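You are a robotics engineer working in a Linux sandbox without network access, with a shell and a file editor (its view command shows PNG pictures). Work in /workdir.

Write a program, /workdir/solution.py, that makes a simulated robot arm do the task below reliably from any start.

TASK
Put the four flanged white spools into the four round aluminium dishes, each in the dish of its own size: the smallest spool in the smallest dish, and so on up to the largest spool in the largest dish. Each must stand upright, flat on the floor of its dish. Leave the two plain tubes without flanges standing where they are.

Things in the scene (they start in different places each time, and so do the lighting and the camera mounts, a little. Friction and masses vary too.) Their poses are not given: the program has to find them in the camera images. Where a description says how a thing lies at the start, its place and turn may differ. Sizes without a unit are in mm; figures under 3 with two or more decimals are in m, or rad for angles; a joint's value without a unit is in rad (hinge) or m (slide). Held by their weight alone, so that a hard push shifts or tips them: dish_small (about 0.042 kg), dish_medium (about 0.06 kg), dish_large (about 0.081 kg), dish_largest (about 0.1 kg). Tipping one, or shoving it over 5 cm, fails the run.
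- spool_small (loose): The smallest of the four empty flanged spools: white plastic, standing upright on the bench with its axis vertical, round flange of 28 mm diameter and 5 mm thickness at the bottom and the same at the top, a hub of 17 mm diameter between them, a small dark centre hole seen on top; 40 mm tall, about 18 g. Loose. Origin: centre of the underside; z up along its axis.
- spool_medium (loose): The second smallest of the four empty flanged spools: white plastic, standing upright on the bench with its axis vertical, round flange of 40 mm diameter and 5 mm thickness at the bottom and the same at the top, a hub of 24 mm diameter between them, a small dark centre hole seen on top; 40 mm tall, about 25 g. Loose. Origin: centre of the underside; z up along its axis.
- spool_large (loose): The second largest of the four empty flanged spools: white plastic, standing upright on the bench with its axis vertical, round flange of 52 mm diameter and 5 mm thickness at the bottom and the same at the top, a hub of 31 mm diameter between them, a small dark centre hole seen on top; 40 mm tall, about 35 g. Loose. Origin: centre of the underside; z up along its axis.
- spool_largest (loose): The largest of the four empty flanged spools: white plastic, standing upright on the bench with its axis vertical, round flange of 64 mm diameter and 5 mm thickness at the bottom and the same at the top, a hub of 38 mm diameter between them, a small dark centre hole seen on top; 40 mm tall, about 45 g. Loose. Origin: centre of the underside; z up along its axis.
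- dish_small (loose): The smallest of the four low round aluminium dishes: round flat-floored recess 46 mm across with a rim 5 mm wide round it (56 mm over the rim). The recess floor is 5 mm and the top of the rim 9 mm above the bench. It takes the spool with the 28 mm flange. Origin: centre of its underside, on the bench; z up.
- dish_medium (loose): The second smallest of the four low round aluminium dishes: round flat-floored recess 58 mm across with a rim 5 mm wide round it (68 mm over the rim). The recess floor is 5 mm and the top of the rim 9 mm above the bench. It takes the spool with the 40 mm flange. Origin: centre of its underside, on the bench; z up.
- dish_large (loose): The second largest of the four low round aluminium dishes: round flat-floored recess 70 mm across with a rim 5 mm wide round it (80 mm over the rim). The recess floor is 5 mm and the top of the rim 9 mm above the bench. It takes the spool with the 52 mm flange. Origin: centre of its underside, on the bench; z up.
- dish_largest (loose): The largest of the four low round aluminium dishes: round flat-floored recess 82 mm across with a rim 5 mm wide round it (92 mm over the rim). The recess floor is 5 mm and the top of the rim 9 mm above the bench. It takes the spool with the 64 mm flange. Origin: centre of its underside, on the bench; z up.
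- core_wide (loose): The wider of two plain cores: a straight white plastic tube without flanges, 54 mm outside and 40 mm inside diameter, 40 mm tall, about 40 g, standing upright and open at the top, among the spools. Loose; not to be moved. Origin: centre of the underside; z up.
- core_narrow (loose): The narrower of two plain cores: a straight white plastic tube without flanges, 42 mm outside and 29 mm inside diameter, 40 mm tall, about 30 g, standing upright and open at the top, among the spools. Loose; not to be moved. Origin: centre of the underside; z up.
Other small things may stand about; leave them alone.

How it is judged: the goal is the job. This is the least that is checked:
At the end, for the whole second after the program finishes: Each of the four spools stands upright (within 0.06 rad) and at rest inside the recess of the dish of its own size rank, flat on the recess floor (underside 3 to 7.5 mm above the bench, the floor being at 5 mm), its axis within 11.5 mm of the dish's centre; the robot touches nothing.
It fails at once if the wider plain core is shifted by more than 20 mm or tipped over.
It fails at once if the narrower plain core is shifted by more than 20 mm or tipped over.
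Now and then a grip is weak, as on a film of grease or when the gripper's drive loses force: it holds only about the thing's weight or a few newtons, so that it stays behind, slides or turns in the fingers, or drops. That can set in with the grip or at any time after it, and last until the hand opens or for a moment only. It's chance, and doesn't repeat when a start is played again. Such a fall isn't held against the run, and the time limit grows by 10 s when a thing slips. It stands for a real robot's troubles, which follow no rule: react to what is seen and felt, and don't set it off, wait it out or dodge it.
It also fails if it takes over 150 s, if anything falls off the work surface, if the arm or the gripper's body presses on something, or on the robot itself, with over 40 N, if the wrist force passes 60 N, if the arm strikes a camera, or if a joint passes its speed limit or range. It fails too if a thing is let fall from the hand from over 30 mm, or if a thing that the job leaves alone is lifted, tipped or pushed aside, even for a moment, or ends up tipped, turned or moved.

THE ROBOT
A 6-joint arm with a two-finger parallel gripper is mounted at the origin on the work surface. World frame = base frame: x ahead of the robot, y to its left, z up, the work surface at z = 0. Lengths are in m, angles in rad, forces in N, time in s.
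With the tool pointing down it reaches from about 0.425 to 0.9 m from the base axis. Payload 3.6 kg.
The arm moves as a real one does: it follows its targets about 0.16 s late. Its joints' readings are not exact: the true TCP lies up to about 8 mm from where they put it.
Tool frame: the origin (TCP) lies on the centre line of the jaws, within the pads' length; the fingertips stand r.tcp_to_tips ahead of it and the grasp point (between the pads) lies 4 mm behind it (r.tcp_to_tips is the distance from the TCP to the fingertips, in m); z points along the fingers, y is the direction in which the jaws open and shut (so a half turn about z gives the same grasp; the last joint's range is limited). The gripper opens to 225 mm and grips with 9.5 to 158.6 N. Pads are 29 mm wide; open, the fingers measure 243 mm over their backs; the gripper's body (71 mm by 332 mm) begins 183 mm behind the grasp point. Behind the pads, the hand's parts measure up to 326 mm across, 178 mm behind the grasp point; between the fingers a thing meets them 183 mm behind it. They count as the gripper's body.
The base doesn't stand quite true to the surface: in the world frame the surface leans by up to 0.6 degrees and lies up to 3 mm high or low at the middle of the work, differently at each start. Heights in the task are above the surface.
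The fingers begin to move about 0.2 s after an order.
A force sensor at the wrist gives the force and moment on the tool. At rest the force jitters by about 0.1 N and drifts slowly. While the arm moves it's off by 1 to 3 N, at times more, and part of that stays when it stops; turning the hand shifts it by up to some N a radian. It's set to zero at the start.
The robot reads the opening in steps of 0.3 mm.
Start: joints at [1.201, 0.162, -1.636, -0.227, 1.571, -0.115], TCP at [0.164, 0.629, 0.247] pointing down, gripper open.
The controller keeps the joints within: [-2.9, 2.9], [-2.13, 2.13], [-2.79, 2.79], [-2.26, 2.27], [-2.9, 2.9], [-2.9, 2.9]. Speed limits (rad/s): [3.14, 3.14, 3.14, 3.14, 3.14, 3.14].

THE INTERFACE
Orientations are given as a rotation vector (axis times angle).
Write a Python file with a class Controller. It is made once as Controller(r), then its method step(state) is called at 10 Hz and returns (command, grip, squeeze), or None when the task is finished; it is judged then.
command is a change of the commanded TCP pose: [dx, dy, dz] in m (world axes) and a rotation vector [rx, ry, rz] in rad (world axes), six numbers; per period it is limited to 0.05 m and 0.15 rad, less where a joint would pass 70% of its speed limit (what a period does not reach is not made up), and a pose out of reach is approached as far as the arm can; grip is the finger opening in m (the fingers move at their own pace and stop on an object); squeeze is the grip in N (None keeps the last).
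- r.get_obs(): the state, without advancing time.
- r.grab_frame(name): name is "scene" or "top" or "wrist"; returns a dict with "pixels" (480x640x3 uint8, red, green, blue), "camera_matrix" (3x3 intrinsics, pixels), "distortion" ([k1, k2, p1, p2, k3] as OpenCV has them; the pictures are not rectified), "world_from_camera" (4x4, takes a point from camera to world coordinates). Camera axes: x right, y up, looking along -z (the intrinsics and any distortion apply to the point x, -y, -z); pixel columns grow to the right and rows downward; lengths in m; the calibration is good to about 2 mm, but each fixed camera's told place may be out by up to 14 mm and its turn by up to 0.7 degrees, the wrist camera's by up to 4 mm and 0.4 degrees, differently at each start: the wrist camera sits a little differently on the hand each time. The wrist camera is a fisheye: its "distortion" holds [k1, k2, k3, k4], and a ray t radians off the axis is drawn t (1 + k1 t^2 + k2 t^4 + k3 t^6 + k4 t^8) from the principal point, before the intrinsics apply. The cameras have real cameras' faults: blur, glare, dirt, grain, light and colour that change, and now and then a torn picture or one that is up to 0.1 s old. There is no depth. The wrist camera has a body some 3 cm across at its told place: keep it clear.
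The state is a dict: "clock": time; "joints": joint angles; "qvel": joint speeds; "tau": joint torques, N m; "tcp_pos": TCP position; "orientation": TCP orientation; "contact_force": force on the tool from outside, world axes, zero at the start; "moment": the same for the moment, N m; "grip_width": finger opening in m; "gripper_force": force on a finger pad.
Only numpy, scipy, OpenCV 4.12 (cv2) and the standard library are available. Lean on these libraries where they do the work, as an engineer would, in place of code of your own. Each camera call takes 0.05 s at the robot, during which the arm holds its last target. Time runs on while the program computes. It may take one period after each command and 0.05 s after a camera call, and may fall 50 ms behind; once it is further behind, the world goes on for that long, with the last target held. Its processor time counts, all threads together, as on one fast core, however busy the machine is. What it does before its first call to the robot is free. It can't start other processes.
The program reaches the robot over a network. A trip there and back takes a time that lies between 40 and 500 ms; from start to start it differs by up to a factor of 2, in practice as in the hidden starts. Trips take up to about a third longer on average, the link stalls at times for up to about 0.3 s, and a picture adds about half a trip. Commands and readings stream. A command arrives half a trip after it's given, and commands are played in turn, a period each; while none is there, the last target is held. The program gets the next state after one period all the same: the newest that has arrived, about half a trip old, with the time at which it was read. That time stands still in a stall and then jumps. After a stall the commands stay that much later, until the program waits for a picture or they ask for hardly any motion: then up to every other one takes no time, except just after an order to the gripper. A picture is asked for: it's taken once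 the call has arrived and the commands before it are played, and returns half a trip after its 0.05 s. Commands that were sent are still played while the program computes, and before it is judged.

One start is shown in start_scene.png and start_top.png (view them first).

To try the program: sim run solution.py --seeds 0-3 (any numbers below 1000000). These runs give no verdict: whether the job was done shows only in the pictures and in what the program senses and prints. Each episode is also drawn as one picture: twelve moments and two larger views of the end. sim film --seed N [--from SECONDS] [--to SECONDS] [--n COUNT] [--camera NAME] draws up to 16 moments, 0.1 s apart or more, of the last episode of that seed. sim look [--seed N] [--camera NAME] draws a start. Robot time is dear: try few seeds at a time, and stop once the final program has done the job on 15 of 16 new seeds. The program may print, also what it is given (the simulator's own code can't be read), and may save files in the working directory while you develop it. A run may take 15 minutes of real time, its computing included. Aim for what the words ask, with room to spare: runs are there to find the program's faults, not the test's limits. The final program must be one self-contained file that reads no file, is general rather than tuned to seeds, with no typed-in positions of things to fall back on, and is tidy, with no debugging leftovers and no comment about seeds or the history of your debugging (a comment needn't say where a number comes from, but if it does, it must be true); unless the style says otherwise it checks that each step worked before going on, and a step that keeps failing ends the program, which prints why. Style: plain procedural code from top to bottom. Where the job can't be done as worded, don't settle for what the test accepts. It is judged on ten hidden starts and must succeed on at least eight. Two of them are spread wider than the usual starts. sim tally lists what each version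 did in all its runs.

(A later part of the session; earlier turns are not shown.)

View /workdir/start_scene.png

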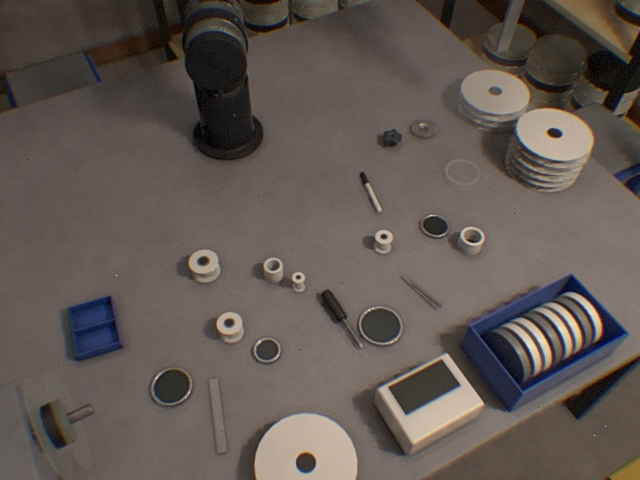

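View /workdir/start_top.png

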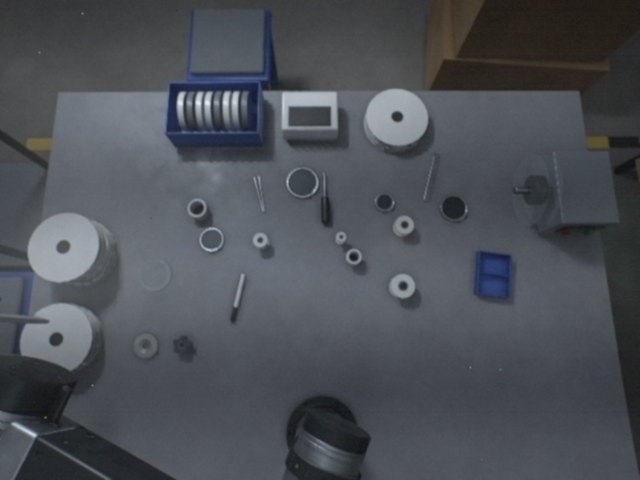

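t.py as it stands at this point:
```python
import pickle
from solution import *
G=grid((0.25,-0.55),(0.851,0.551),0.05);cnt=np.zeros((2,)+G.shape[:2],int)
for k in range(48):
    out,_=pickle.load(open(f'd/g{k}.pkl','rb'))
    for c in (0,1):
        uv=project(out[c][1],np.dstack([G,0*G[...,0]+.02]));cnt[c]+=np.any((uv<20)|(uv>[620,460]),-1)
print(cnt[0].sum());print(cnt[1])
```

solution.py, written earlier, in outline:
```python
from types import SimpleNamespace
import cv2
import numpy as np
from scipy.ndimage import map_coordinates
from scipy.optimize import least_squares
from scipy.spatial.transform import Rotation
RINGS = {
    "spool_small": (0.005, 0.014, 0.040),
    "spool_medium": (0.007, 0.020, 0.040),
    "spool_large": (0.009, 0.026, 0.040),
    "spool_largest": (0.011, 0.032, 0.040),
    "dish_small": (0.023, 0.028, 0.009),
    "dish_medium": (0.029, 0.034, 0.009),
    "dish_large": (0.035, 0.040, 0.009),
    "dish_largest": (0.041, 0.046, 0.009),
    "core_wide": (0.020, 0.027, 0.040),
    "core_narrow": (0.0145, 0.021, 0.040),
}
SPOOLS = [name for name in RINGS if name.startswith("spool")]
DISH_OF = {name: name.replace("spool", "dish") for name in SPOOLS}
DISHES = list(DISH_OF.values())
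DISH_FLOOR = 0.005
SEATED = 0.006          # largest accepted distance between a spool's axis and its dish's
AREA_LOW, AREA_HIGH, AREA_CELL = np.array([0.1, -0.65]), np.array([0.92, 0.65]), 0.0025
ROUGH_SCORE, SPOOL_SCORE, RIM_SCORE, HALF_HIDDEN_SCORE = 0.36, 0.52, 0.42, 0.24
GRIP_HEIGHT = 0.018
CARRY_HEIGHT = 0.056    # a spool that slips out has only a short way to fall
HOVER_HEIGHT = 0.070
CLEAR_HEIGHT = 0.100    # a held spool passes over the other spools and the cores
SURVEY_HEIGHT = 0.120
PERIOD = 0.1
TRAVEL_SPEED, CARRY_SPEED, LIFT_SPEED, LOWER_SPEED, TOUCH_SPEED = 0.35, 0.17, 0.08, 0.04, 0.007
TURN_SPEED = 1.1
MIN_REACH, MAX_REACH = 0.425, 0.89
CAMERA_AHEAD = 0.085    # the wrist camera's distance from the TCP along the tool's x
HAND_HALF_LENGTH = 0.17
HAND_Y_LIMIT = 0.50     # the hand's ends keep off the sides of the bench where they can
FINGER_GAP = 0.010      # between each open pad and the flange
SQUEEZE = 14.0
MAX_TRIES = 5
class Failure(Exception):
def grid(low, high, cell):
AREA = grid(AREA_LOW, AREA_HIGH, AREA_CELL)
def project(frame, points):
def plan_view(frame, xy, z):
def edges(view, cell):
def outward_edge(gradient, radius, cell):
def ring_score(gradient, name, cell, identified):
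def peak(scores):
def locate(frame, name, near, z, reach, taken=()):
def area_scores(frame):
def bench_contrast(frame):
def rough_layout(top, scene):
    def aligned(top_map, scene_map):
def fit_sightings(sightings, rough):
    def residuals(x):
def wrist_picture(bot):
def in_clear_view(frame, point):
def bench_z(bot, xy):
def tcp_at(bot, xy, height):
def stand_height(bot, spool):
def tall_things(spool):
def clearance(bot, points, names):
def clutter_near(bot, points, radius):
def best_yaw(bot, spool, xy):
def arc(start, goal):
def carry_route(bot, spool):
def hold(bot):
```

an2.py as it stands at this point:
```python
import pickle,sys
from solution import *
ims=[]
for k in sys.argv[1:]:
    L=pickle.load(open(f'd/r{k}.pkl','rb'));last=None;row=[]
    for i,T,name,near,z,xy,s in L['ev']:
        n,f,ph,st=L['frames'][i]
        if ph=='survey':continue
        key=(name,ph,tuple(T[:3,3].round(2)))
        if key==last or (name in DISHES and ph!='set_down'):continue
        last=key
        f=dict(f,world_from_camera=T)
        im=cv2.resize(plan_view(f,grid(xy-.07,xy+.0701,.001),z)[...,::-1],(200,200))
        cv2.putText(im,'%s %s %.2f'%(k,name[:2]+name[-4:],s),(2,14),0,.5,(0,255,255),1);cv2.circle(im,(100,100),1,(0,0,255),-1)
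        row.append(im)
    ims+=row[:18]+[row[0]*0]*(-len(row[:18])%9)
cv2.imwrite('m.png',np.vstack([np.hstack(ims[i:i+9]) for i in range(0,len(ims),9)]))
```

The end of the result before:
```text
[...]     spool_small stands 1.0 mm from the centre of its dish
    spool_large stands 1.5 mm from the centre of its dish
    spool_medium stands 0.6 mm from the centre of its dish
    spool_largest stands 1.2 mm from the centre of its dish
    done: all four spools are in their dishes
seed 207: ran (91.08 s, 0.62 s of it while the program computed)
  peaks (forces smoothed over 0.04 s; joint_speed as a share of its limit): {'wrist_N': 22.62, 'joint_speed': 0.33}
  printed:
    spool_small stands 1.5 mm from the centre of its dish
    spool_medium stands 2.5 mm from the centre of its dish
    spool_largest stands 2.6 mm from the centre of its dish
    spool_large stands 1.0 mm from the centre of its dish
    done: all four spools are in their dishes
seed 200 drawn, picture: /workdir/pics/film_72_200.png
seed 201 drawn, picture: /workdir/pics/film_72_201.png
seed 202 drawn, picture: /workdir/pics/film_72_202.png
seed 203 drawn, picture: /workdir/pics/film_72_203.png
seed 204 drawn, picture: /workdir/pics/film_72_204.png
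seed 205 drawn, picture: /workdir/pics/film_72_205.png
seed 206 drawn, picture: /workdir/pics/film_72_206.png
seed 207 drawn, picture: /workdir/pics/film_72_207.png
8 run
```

```bash
cd /workdir; sim run solution.py --seeds 208-215 | grep -v -e printed -e drawn; python3 - <<'E'
import cv2,glob,numpy as np
fs=[glob.glob(f'pics/film_*_{s}.png')[-1] for s in range(200,216)]
for h in (0,1):
    ims=[]
    for f in fs[h*8:h*8+8]:
        im=cv2.imread(f);a=cv2.resize(im[790:1000,720:1100],None,fx=1.7,fy=1.7,interpolation=cv2.INTER_CUBIC);b=cv2.resize(im[850:940,255:345],(357,357),interpolation=cv2.INTER_CUBIC)
        cv2.putText(a,f[-7:-4],(5,20),0,.7,(0,255,255),2);ims.append(np.hstack([a,b]))
    cv2.imwrite(f'e{h}.png',np.vstack([np.hstack(ims[i:i+2]) for i in range(0,8,2)]))
E
```

View /workdir/e0.png

View /workdir/e1.png

```text
seed 208: ran (97.71 s, 0.59 s of it while the program computed)
  peaks (forces smoothed over 0.04 s; joint_speed as a share of its limit): {'wrist_N': 25.56, 'joint_speed': 0.33}
    spool_largest stands 1.5 mm from the centre of its dish
    spool_small stands 0.9 mm from the centre of its dish
    spool_medium stands 1.8 mm from the centre of its dish
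    spool_large stands 0.7 mm from the centre of its dish
    done: all four spools are in their dishes
seed 209: ran (95.57 s, 0.62 s of it while the program computed)
  peaks (forces smoothed over 0.04 s; joint_speed as a share of its limit): {'wrist_N': 22.33, 'joint_speed': 0.47}
    spool_largest stands 1.4 mm from the centre of its dish
    spool_medium stands 0.4 mm from the centre of its dish
    spool_small stands 2.2 mm from the centre of its dish
    spool_large stands 2.1 mm from the centre of its dish
    done: all four spools are in their dishes
seed 210: ran (108.77 s, 0.63 s of it while the program computed)
  peaks (forces smoothed over 0.04 s; joint_speed as a share of its limit): {'wrist_N': 29.66, 'joint_speed': 0.43}
    spool_large stands 2.3 mm from the centre of its dish
    spool_medium stands 1.6 mm from the centre of its dish
    spool_largest stands 1.6 mm from the centre of its dish
    spool_small stands 1.2 mm from the centre of its dish
    done: all four spools are in their dishes
seed 211: ran (101.04 s, 0.63 s of it while the program computed)
  peaks (forces smoothed over 0.04 s; joint_speed as a share of its limit): {'wrist_N': 24.35, 'joint_speed': 0.35}
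    spool_large stands 0.9 mm from the centre of its dish
    spool_small stands 1.5 mm from the centre of its dish
    spool_largest slipped out of the fingers at 60.6 s
    spool_largest stands 1.9 mm from the centre of its dish
    spool_medium stands 1.8 mm from the centre of its dish
    done: all four spools are in their dishes
seed 212: ran (91.38 s, 0.62 s of it while the program computed)
  peaks (forces smoothed over 0.04 s; joint_speed as a share of its limit): {'wrist_N': 26.88, 'joint_speed': 0.34}
    spool_large stands 2.5 mm from the centre of its dish
    spool_largest stands 2.3 mm from the centre of its dish
    spool_medium stands 2.4 mm from the centre of its dish
    spool_small stands 1.4 mm from the centre of its dish
    done: all four spools are in their dishes
seed 213: ran (97.52 s, 0.65 s of it while the program computed)
  peaks (forces smoothed over 0.04 s; joint_speed as a share of its limit): {'wrist_N': 24.53, 'joint_speed': 0.39}
    spool_large stands 2.6 mm from the centre of its dish
    spool_largest stands 2.3 mm from the centre of its dish
    spool_small stands 0.8 mm from the centre of its dish
    spool_medium stands 1.3 mm from the centre of its dish
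    done: all four spools are in their dishes
seed 214: ran (70.34 s, 0.63 s of it while the program computed)
  peaks (forces smoothed over 0.04 s; joint_speed as a share of its limit): {'wrist_N': 17.73, 'joint_speed': 0.38}
    spool_medium stands 1.3 mm from the centre of its dish
    spool_large stands 2.2 mm from the centre of its dish
    stopped: spool_small is not standing near where it was last seen; it may have tipped over
seed 215: ran (100.08 s, 0.66 s of it while the program computed)
  peaks (forces smoothed over 0.04 s; joint_speed as a share of its limit): {'wrist_N': 27.02, 'joint_speed': 0.41}
    spool_large stands 0.6 mm from the centre of its dish
    spool_small stands 1.0 mm from the centre of its dish
    spool_medium stands 0.5 mm from the centre of its dish
    spool_largest stands 1.7 mm from the centre of its dish
    done: all four spools are in their dishes
8 run
```

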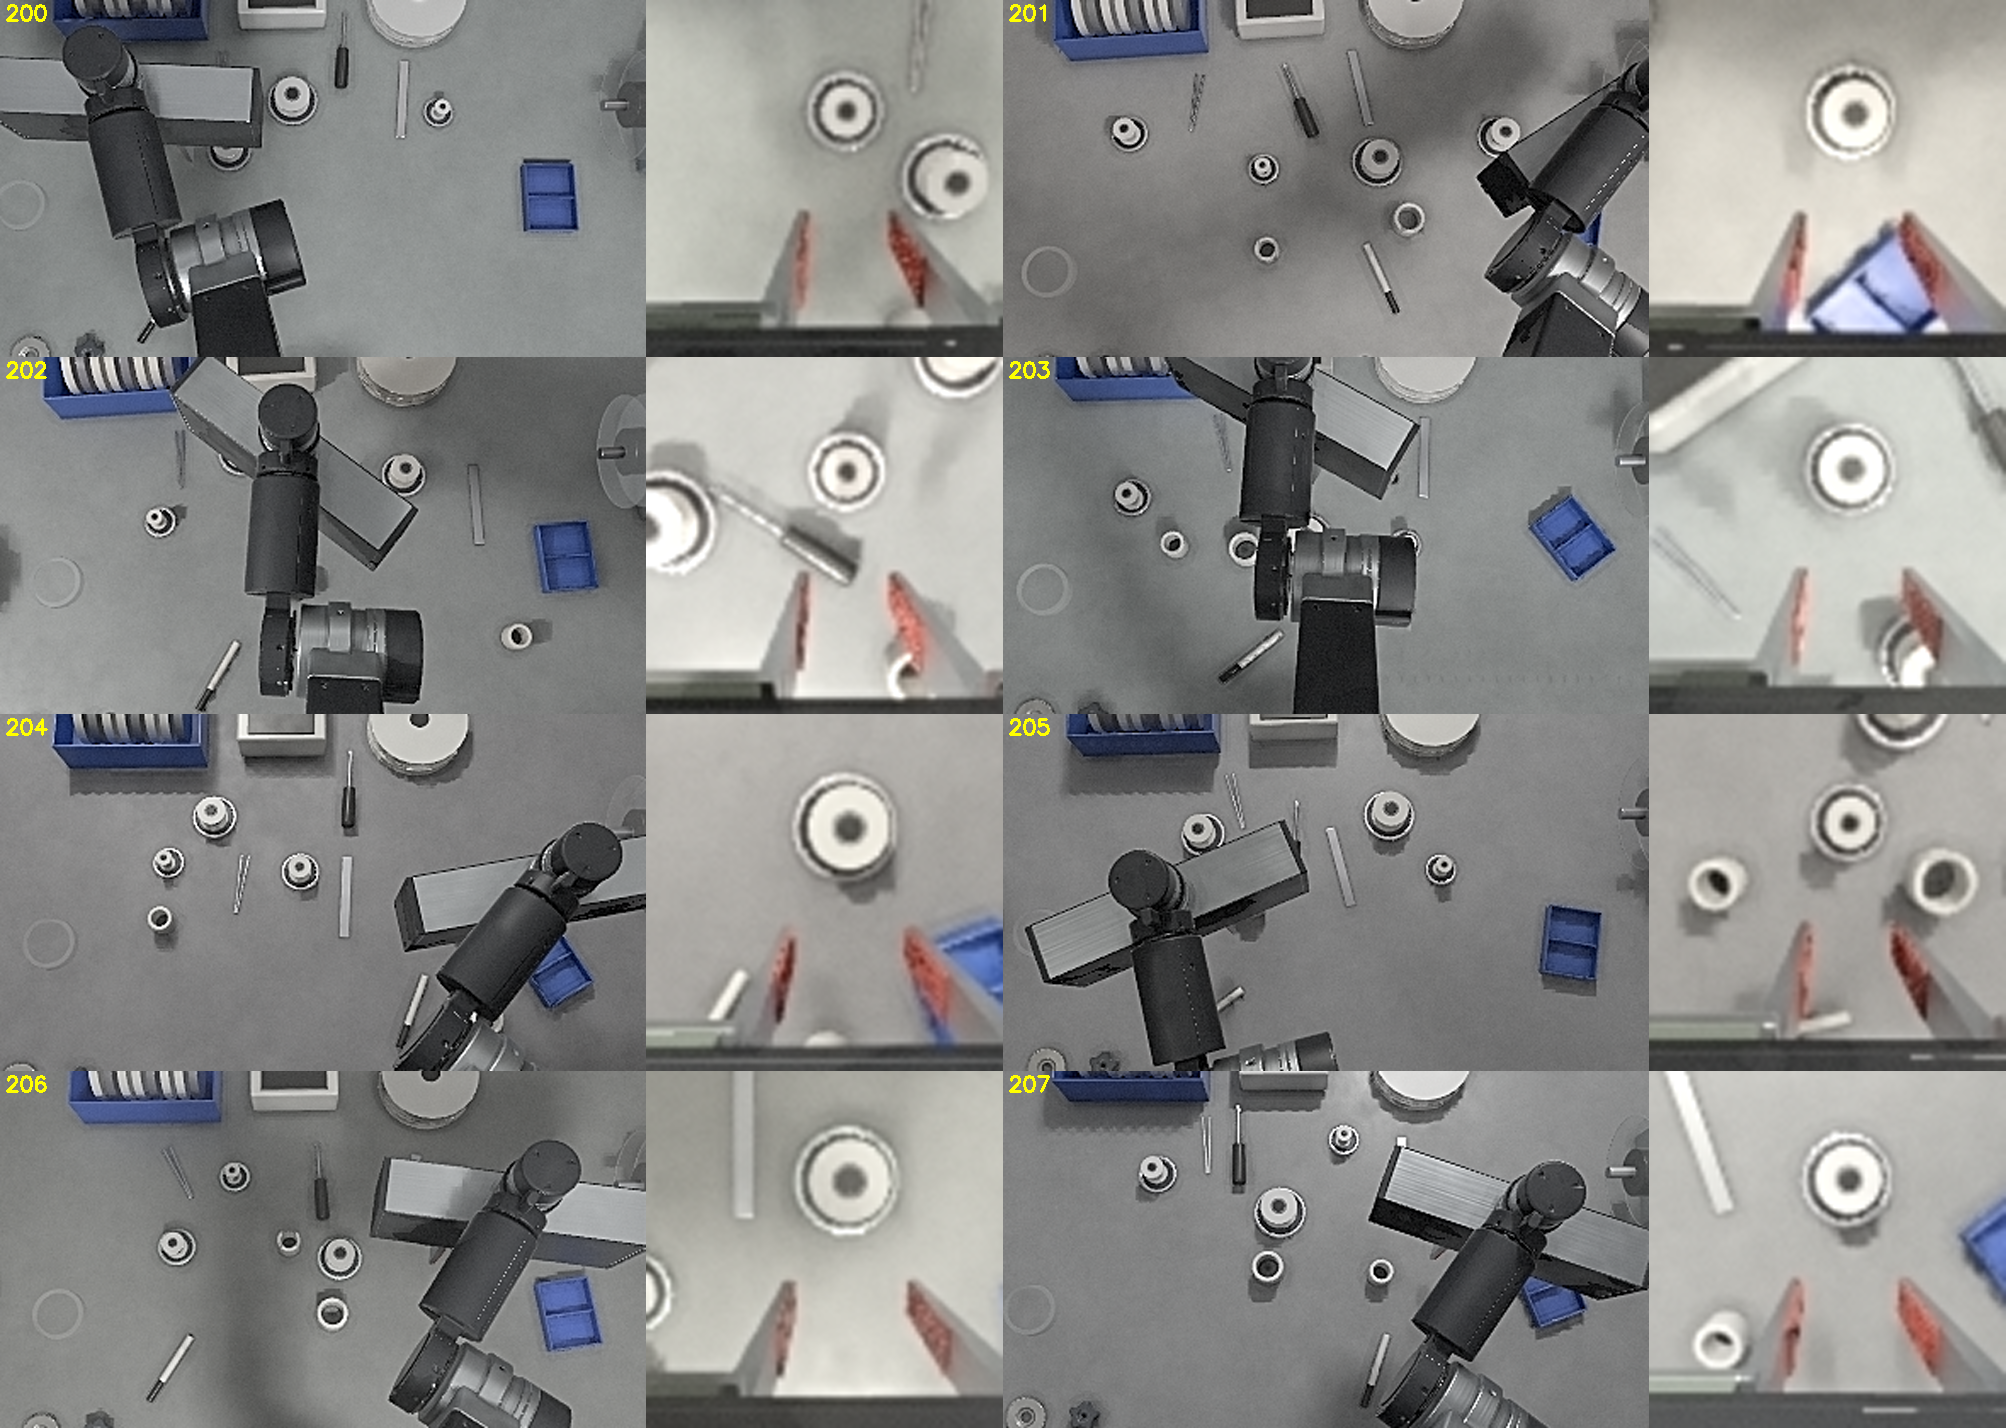

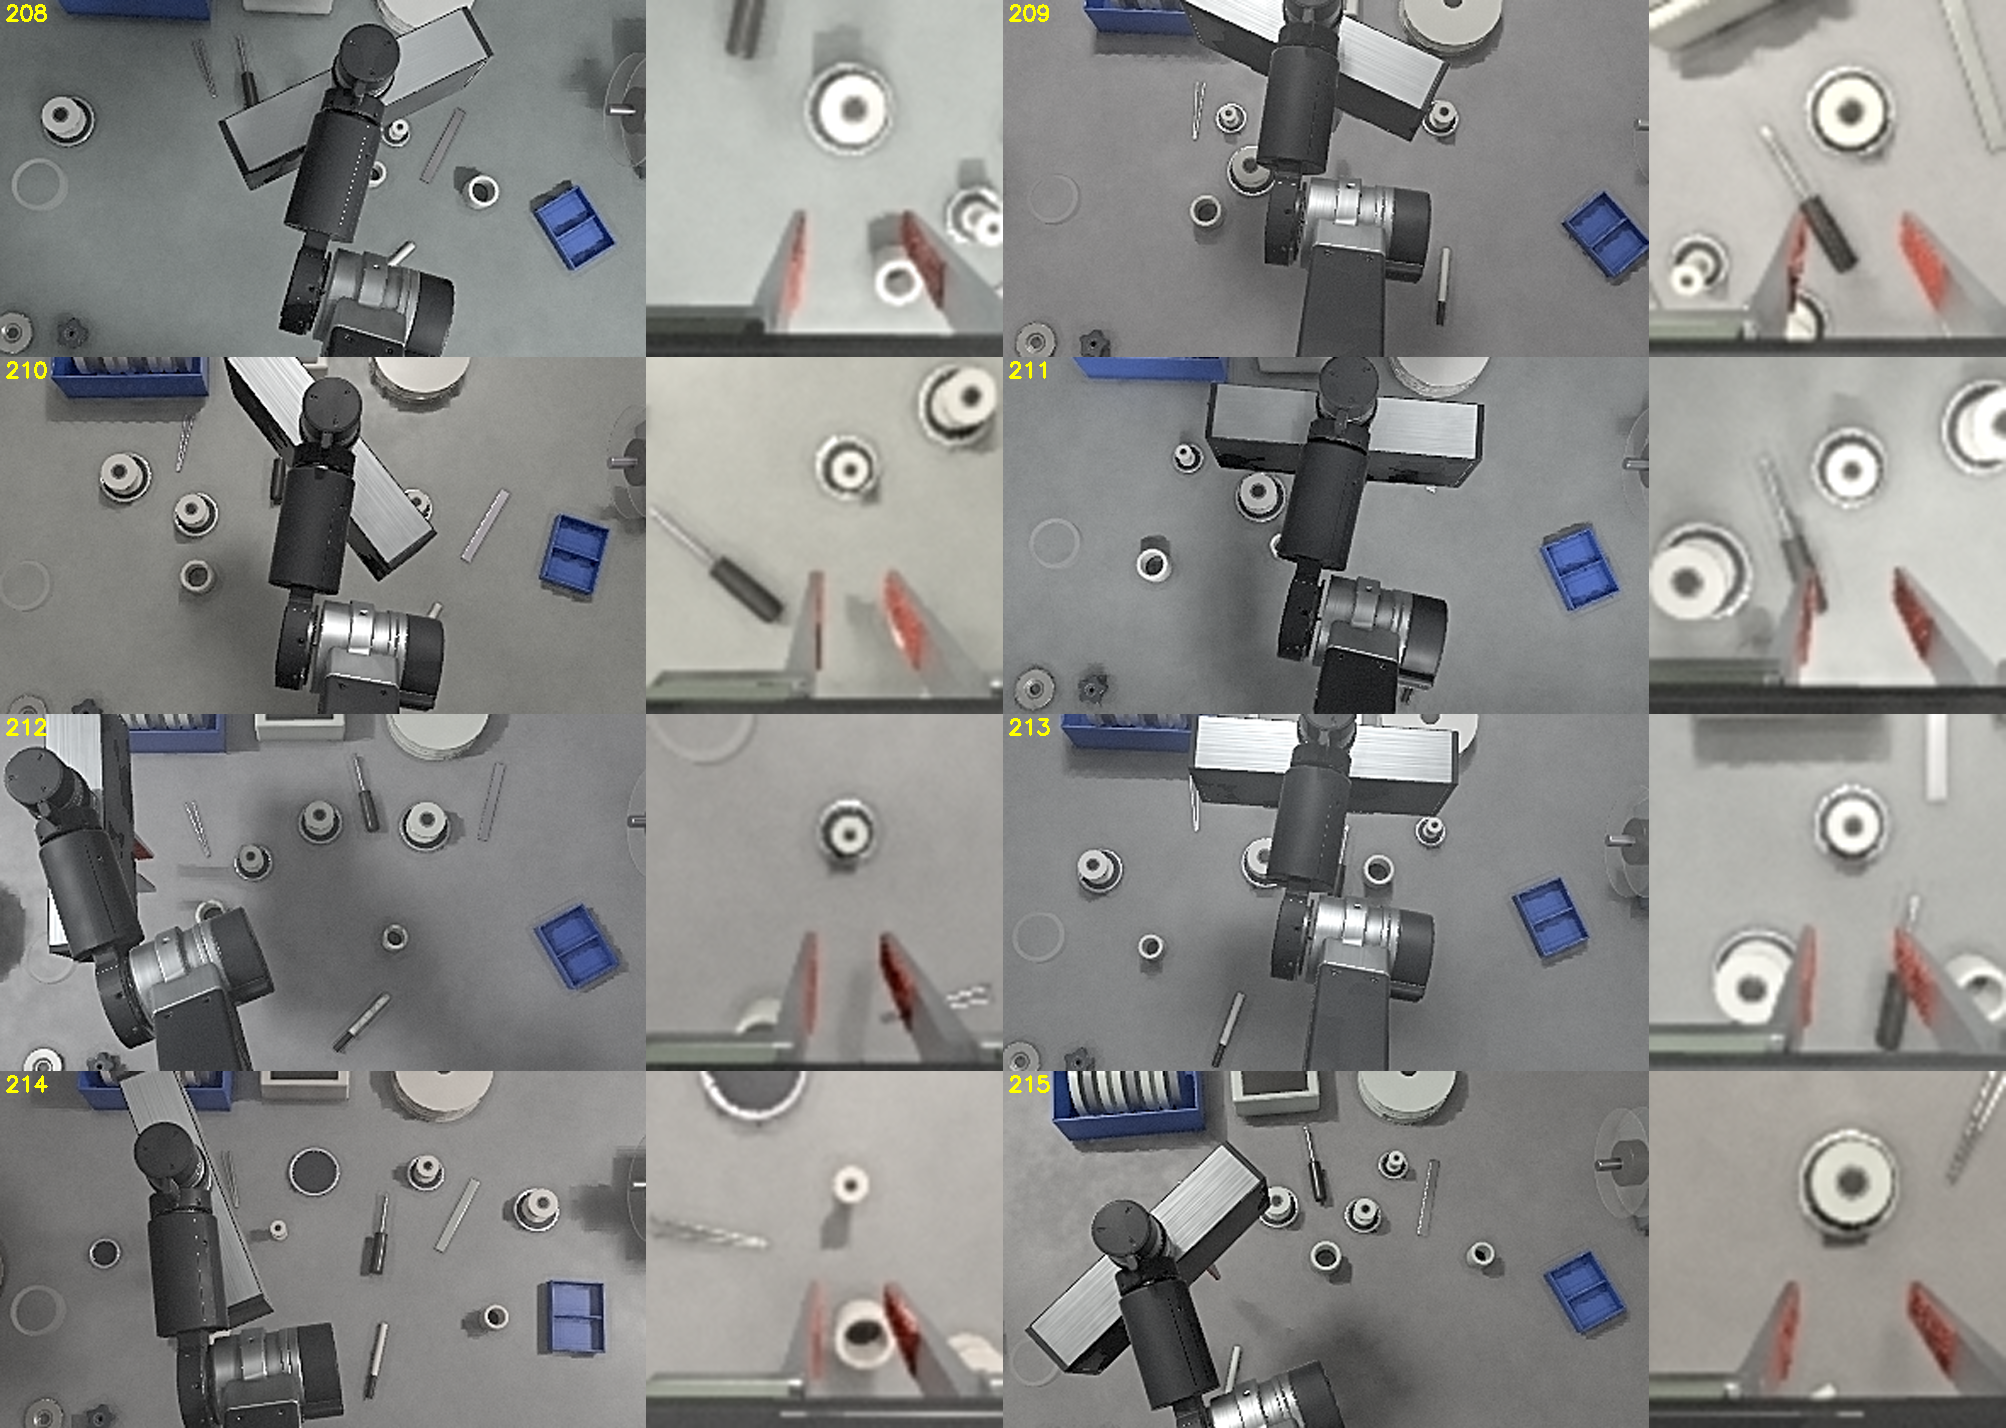

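```bash
cd /workdir; sim look --seed 214 --camera wrist; sim film --seed 214 --from 54 --to 70 --n 12 --camera wrist; sim tally solution.py; ls -t pics | head -3
```

```text
picture: /workdir/pics/look_5.png
picture: /workdir/pics/part_1_214.png
version 1, probe.py: 1 runs, on seeds 1; peak wrist force 0 N, highest fall 0 mm, largest shift of a thing to be left alone 0 mm
version 2, probe.py: 2 runs, on seeds 1-2; peak wrist force 5 N, highest fall 0 mm, largest shift of a thing to be left alone 0 mm
version 3, grab.py: 48 runs, on seeds 10-21,100-135; peak wrist force 0 N, highest fall 0 mm, largest shift of a thing to be left alone 0 mm
version 4, dev.py: 2 runs, on seeds 1-2; peak wrist force 21 N, highest fall 0 mm, largest shift of a thing to be left alone 0 mm
version 5, dev.py: 6 runs, on seeds 10-15; peak wrist force 28 N, highest fall 0 mm, largest shift of a thing to be left alone 0 mm
version 6, dev.py: 3 runs, on seeds 10-11,13; peak wrist force 26 N, highest fall 0 mm, largest shift of a thing to be left alone 0 mm
version 7, drop.py: 2 runs, on seeds 16-17; peak wrist force 30 N, highest fall 24 mm, largest shift of a thing to be left alone 0 mm
version 8, solution.py as it stands: 16 runs, on seeds 200-215; peak wrist force 30 N, highest fall 0 mm, largest shift of a thing to be left alone 0 mm
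part_1_214.png
look_5.png
film_80_215.png
```

View /workdir/pics/look_5.png

View /workdir/pics/part_1_214.png

```bash
cd /workdir; cat > t.py <<'E'
import pickle
from solution import *
# saved overhead views of the small spool, with extra blur / overexposure
for k in (8,9,10,12):
    L=pickle.load(open(f'd/r{k}.pkl','rb'))
    for i,T,name,near,z,xy,s in L['ev']:
        n,f,ph,st=L['frames'][i]
        if ph=='inspect' and name=='spool_small' and s>.6:
            row=[]
            for sg,g in ((0,1),(.8,1),(1.2,1),(1.6,1),(0,1.6),(1.2,1.6)):
                p=f['pixels'].astype('f4')
                p=cv2.GaussianBlur(p,(0,0),sg) if sg else p
                row.append(locate(dict(f,world_from_camera=T,pixels=np.clip(p*g,0,255).astype('u1')),name,xy,z,.03)[1])
            print(k,np.round(row,2));break
E
python3 t.py; sed -n '/^def measure/,$p' solution.py
```

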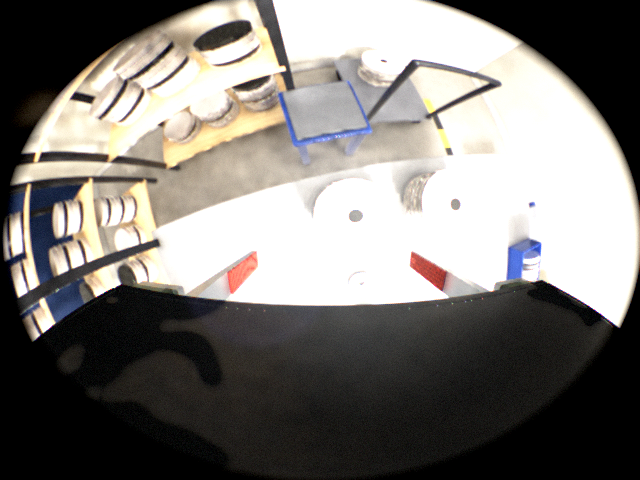

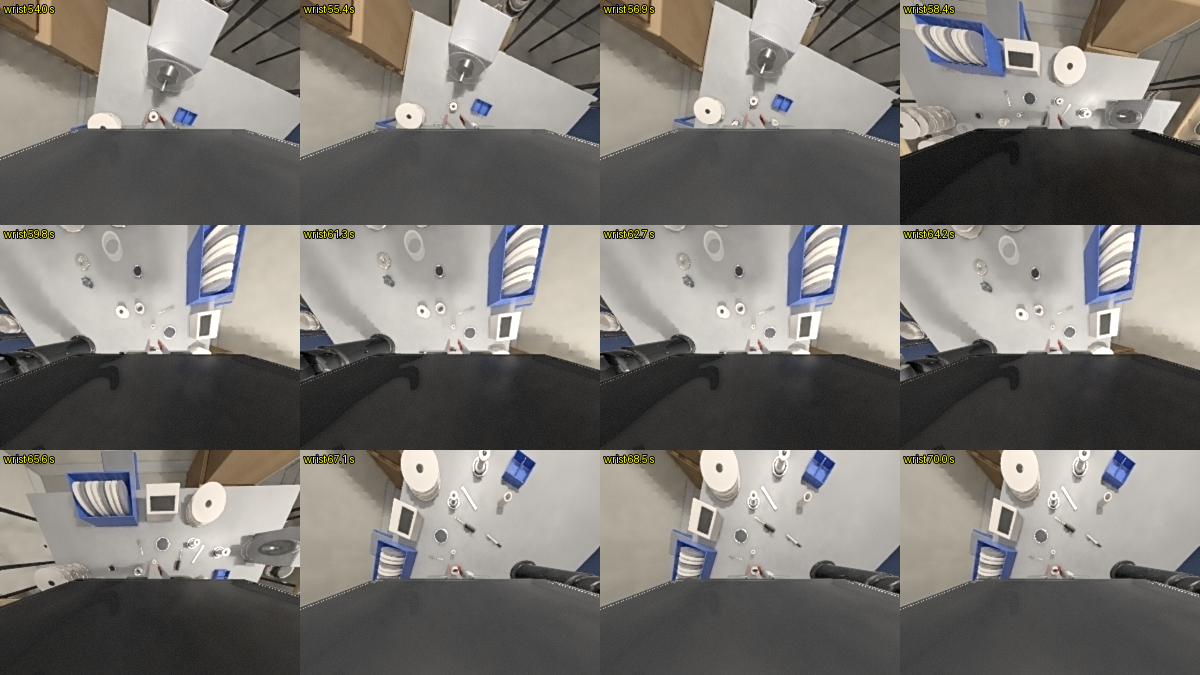

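```text
8 [0.78 0.79 0.8  0.79 0.48 0.42]
9 [0.72 0.72 0.73 0.74 0.31 0.31]
10 [0.73 0.73 0.72 0.71 0.37 0.32]
12 [0.79 0.8  0.81 0.81 0.7  0.71]
def measure(bot, name, reach):
    """Update a thing's place from the wrist camera; a surprise must show in two pictures."""
    last = bot.places[name]
    z = bench_z(bot, last) + RINGS[name][2]
    if name in SPOOLS:
        z += stand_height(bot, name)
        least, taken = SPOOL_SCORE, [bot.places[other] for other in tall_things(name)]
    else:
        least, taken = HALF_HIDDEN_SCORE, []
    for _ in range(2):
        xy, score = locate(wrist_picture(bot), name, bot.places[name], z, reach, taken)
        if score > least:
            if np.linalg.norm(xy - last) < 0.004:
                bot.places[name] = xy
                return True
            last = xy
        yield hold(bot)
    return False


def inspect(bot, spool):
    """Find a spool at or near its last known place, with the camera straight above it."""
    bot.opening = 2 * (RINGS[spool][1] + FINGER_GAP)
    xy = bot.places[spool]
    radial = np.arctan2(xy[1], xy[0])
    for yaw in (best_yaw(bot, spool, xy), radial + 1.3, radial - 1.3):
        stand = xy - CAMERA_AHEAD * np.array([np.cos(yaw), np.sin(yaw)])
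        stand *= np.clip(np.hypot(*stand), MIN_REACH, MAX_REACH) / np.hypot(*stand)
        yield from travel(bot, stand, HOVER_HEIGHT, yaw)
        if (yield from measure(bot, spool, 0.03)) or (yield from measure(bot, spool, 0.14)):
            return
    raise Failure(f"{spool} is not standing near where it was last seen; it may have tipped over")


def grip(bot, spool):
    """Lower the open fingers round a spool and close them on its top flange."""
    xy = bot.places[spool]
    yield from travel(bot, xy, HOVER_HEIGHT, best_yaw(bot, spool, xy))
    yield from open_fingers(bot, spool)
    goal = tcp_at(bot, xy, stand_height(bot, spool) + GRIP_HEIGHT)
    if not (yield from move(bot, goal, bot.yaw, LOWER_SPEED, pressing(bot, 8.0))):
        return False
    bot.opening = 2 * RINGS[spool][1] - 0.010
    for _ in range(25):
        yield hold(bot)
        if holding(bot, spool) and bot.state["gripper_force"] > SQUEEZE / 2:
            return True
    yield from open_fingers(bot, spool)
    return False


def carry(bot, spool):
    """Take the gripped spool to above its dish; False if it is lost on the way."""
    def lost():
        if holding(bot, spool):
            bot.places[spool] = bot.state["tcp_pos"][:2].copy()
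        return not holding(bot, spool)

    route, height = carry_route(bot, spool)
    yaw = best_yaw(bot, spool, route[-1])
    return ((yield from move(bot, tcp_at(bot, route[0], height), bot.yaw, LIFT_SPEED, lost))
            and (yield from move(bot, tcp_at(bot, route, height), yaw, CARRY_SPEED, lost)))


def set_down(bot, spool):
    """Lower the held spool until the floor of its dish is felt and let go; False if it fell.

    The whole descent is slow: should the spool slip out, the fingertips would
    come down on top of it before the program hears of it.
    """
    dish = DISH_OF[spool]
    if not (yield from measure(bot, dish, 0.012)):
        print(f"{dish} is hidden by the spool; using its last measured place")
    xy = bot.places[spool] = bot.places[dish]
    yield from move(bot, tcp_at(bot, xy, CARRY_HEIGHT), bot.yaw, LOWER_SPEED)
    touched = pressing(bot, 3.0)
    yield from move(bot, tcp_at(bot, xy, DISH_FLOOR + GRIP_HEIGHT - 0.007), bot.yaw, TOUCH_SPEED,
                    lambda: touched() or not holding(bot, spool))
    held = holding(bot, spool)
    yield from open_fingers(bot, spool)
    return held


def seated(bot, spool):
    """Whether the spool under the camera stands within the recess of its dish."""
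    dish = DISH_OF[spool]
    if not (yield from measure(bot, dish, 0.02)):
        print(f"{dish} is hidden by the spool; using its last measured place")
    offset = np.linalg.norm(bot.places[spool] - bot.places[dish])
    print(f"{spool} stands {offset * 1000:.1f} mm from the centre of its dish")
    return offset < SEATED


def job(bot):
    yield from find_things(bot)
    yield from survey(bot)
    tries = dict.fromkeys(SPOOLS, 0)
    # A spool that falls into its dish may lean on the rim, so only one set down counts.
    was_set_down = dict.fromkeys(SPOOLS, False)
    pending = list(SPOOLS)
    while pending:
        spool = min(pending, key=lambda name: np.linalg.norm(bot.places[name] - bot.target[:2]))
        yield from inspect(bot, spool)
        if was_set_down[spool] and (yield from seated(bot, spool)):
            pending.remove(spool)
            continue
        tries[spool] += 1
        if tries[spool] > MAX_TRIES:
            raise Failure(f"{spool} is not in its dish after {MAX_TRIES} tries")
        if not (yield from grip(bot, spool)):
            print(f"{spool} was not gripped")
            continue
        was_set_down[spool] = (yield from carry(bot, spool)) and (yield from set_down(bot, spool))
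        if not was_set_down[spool]:
            print(f"{spool} slipped out of the fingers at {bot.state['clock']:.1f} s")
            # Its fall may have disturbed spools already in place nearby.
            pending = [name for name in SPOOLS
                       if name in pending or np.linalg.norm(bot.places[name] - bot.places[spool]) < 0.1]
    print("done: all four spools are in their dishes")


class Controller:
    def __init__(self, r):
        start = r.get_obs()
        self.bot = SimpleNamespace(
            r=r, state=start, target=np.array(start["tcp_pos"]), yaw=turn_of(start),
            opening=start["grip_width"], mount=np.eye(4), plane=np.zeros(3), places={}, clutter=None)
        self.commands = job(self.bot)

    def step(self, state):
        self.bot.state = state
        try:
            return next(self.commands, None)
        except Failure as reason:
            print(f"stopped: {reason}")
            return None
```

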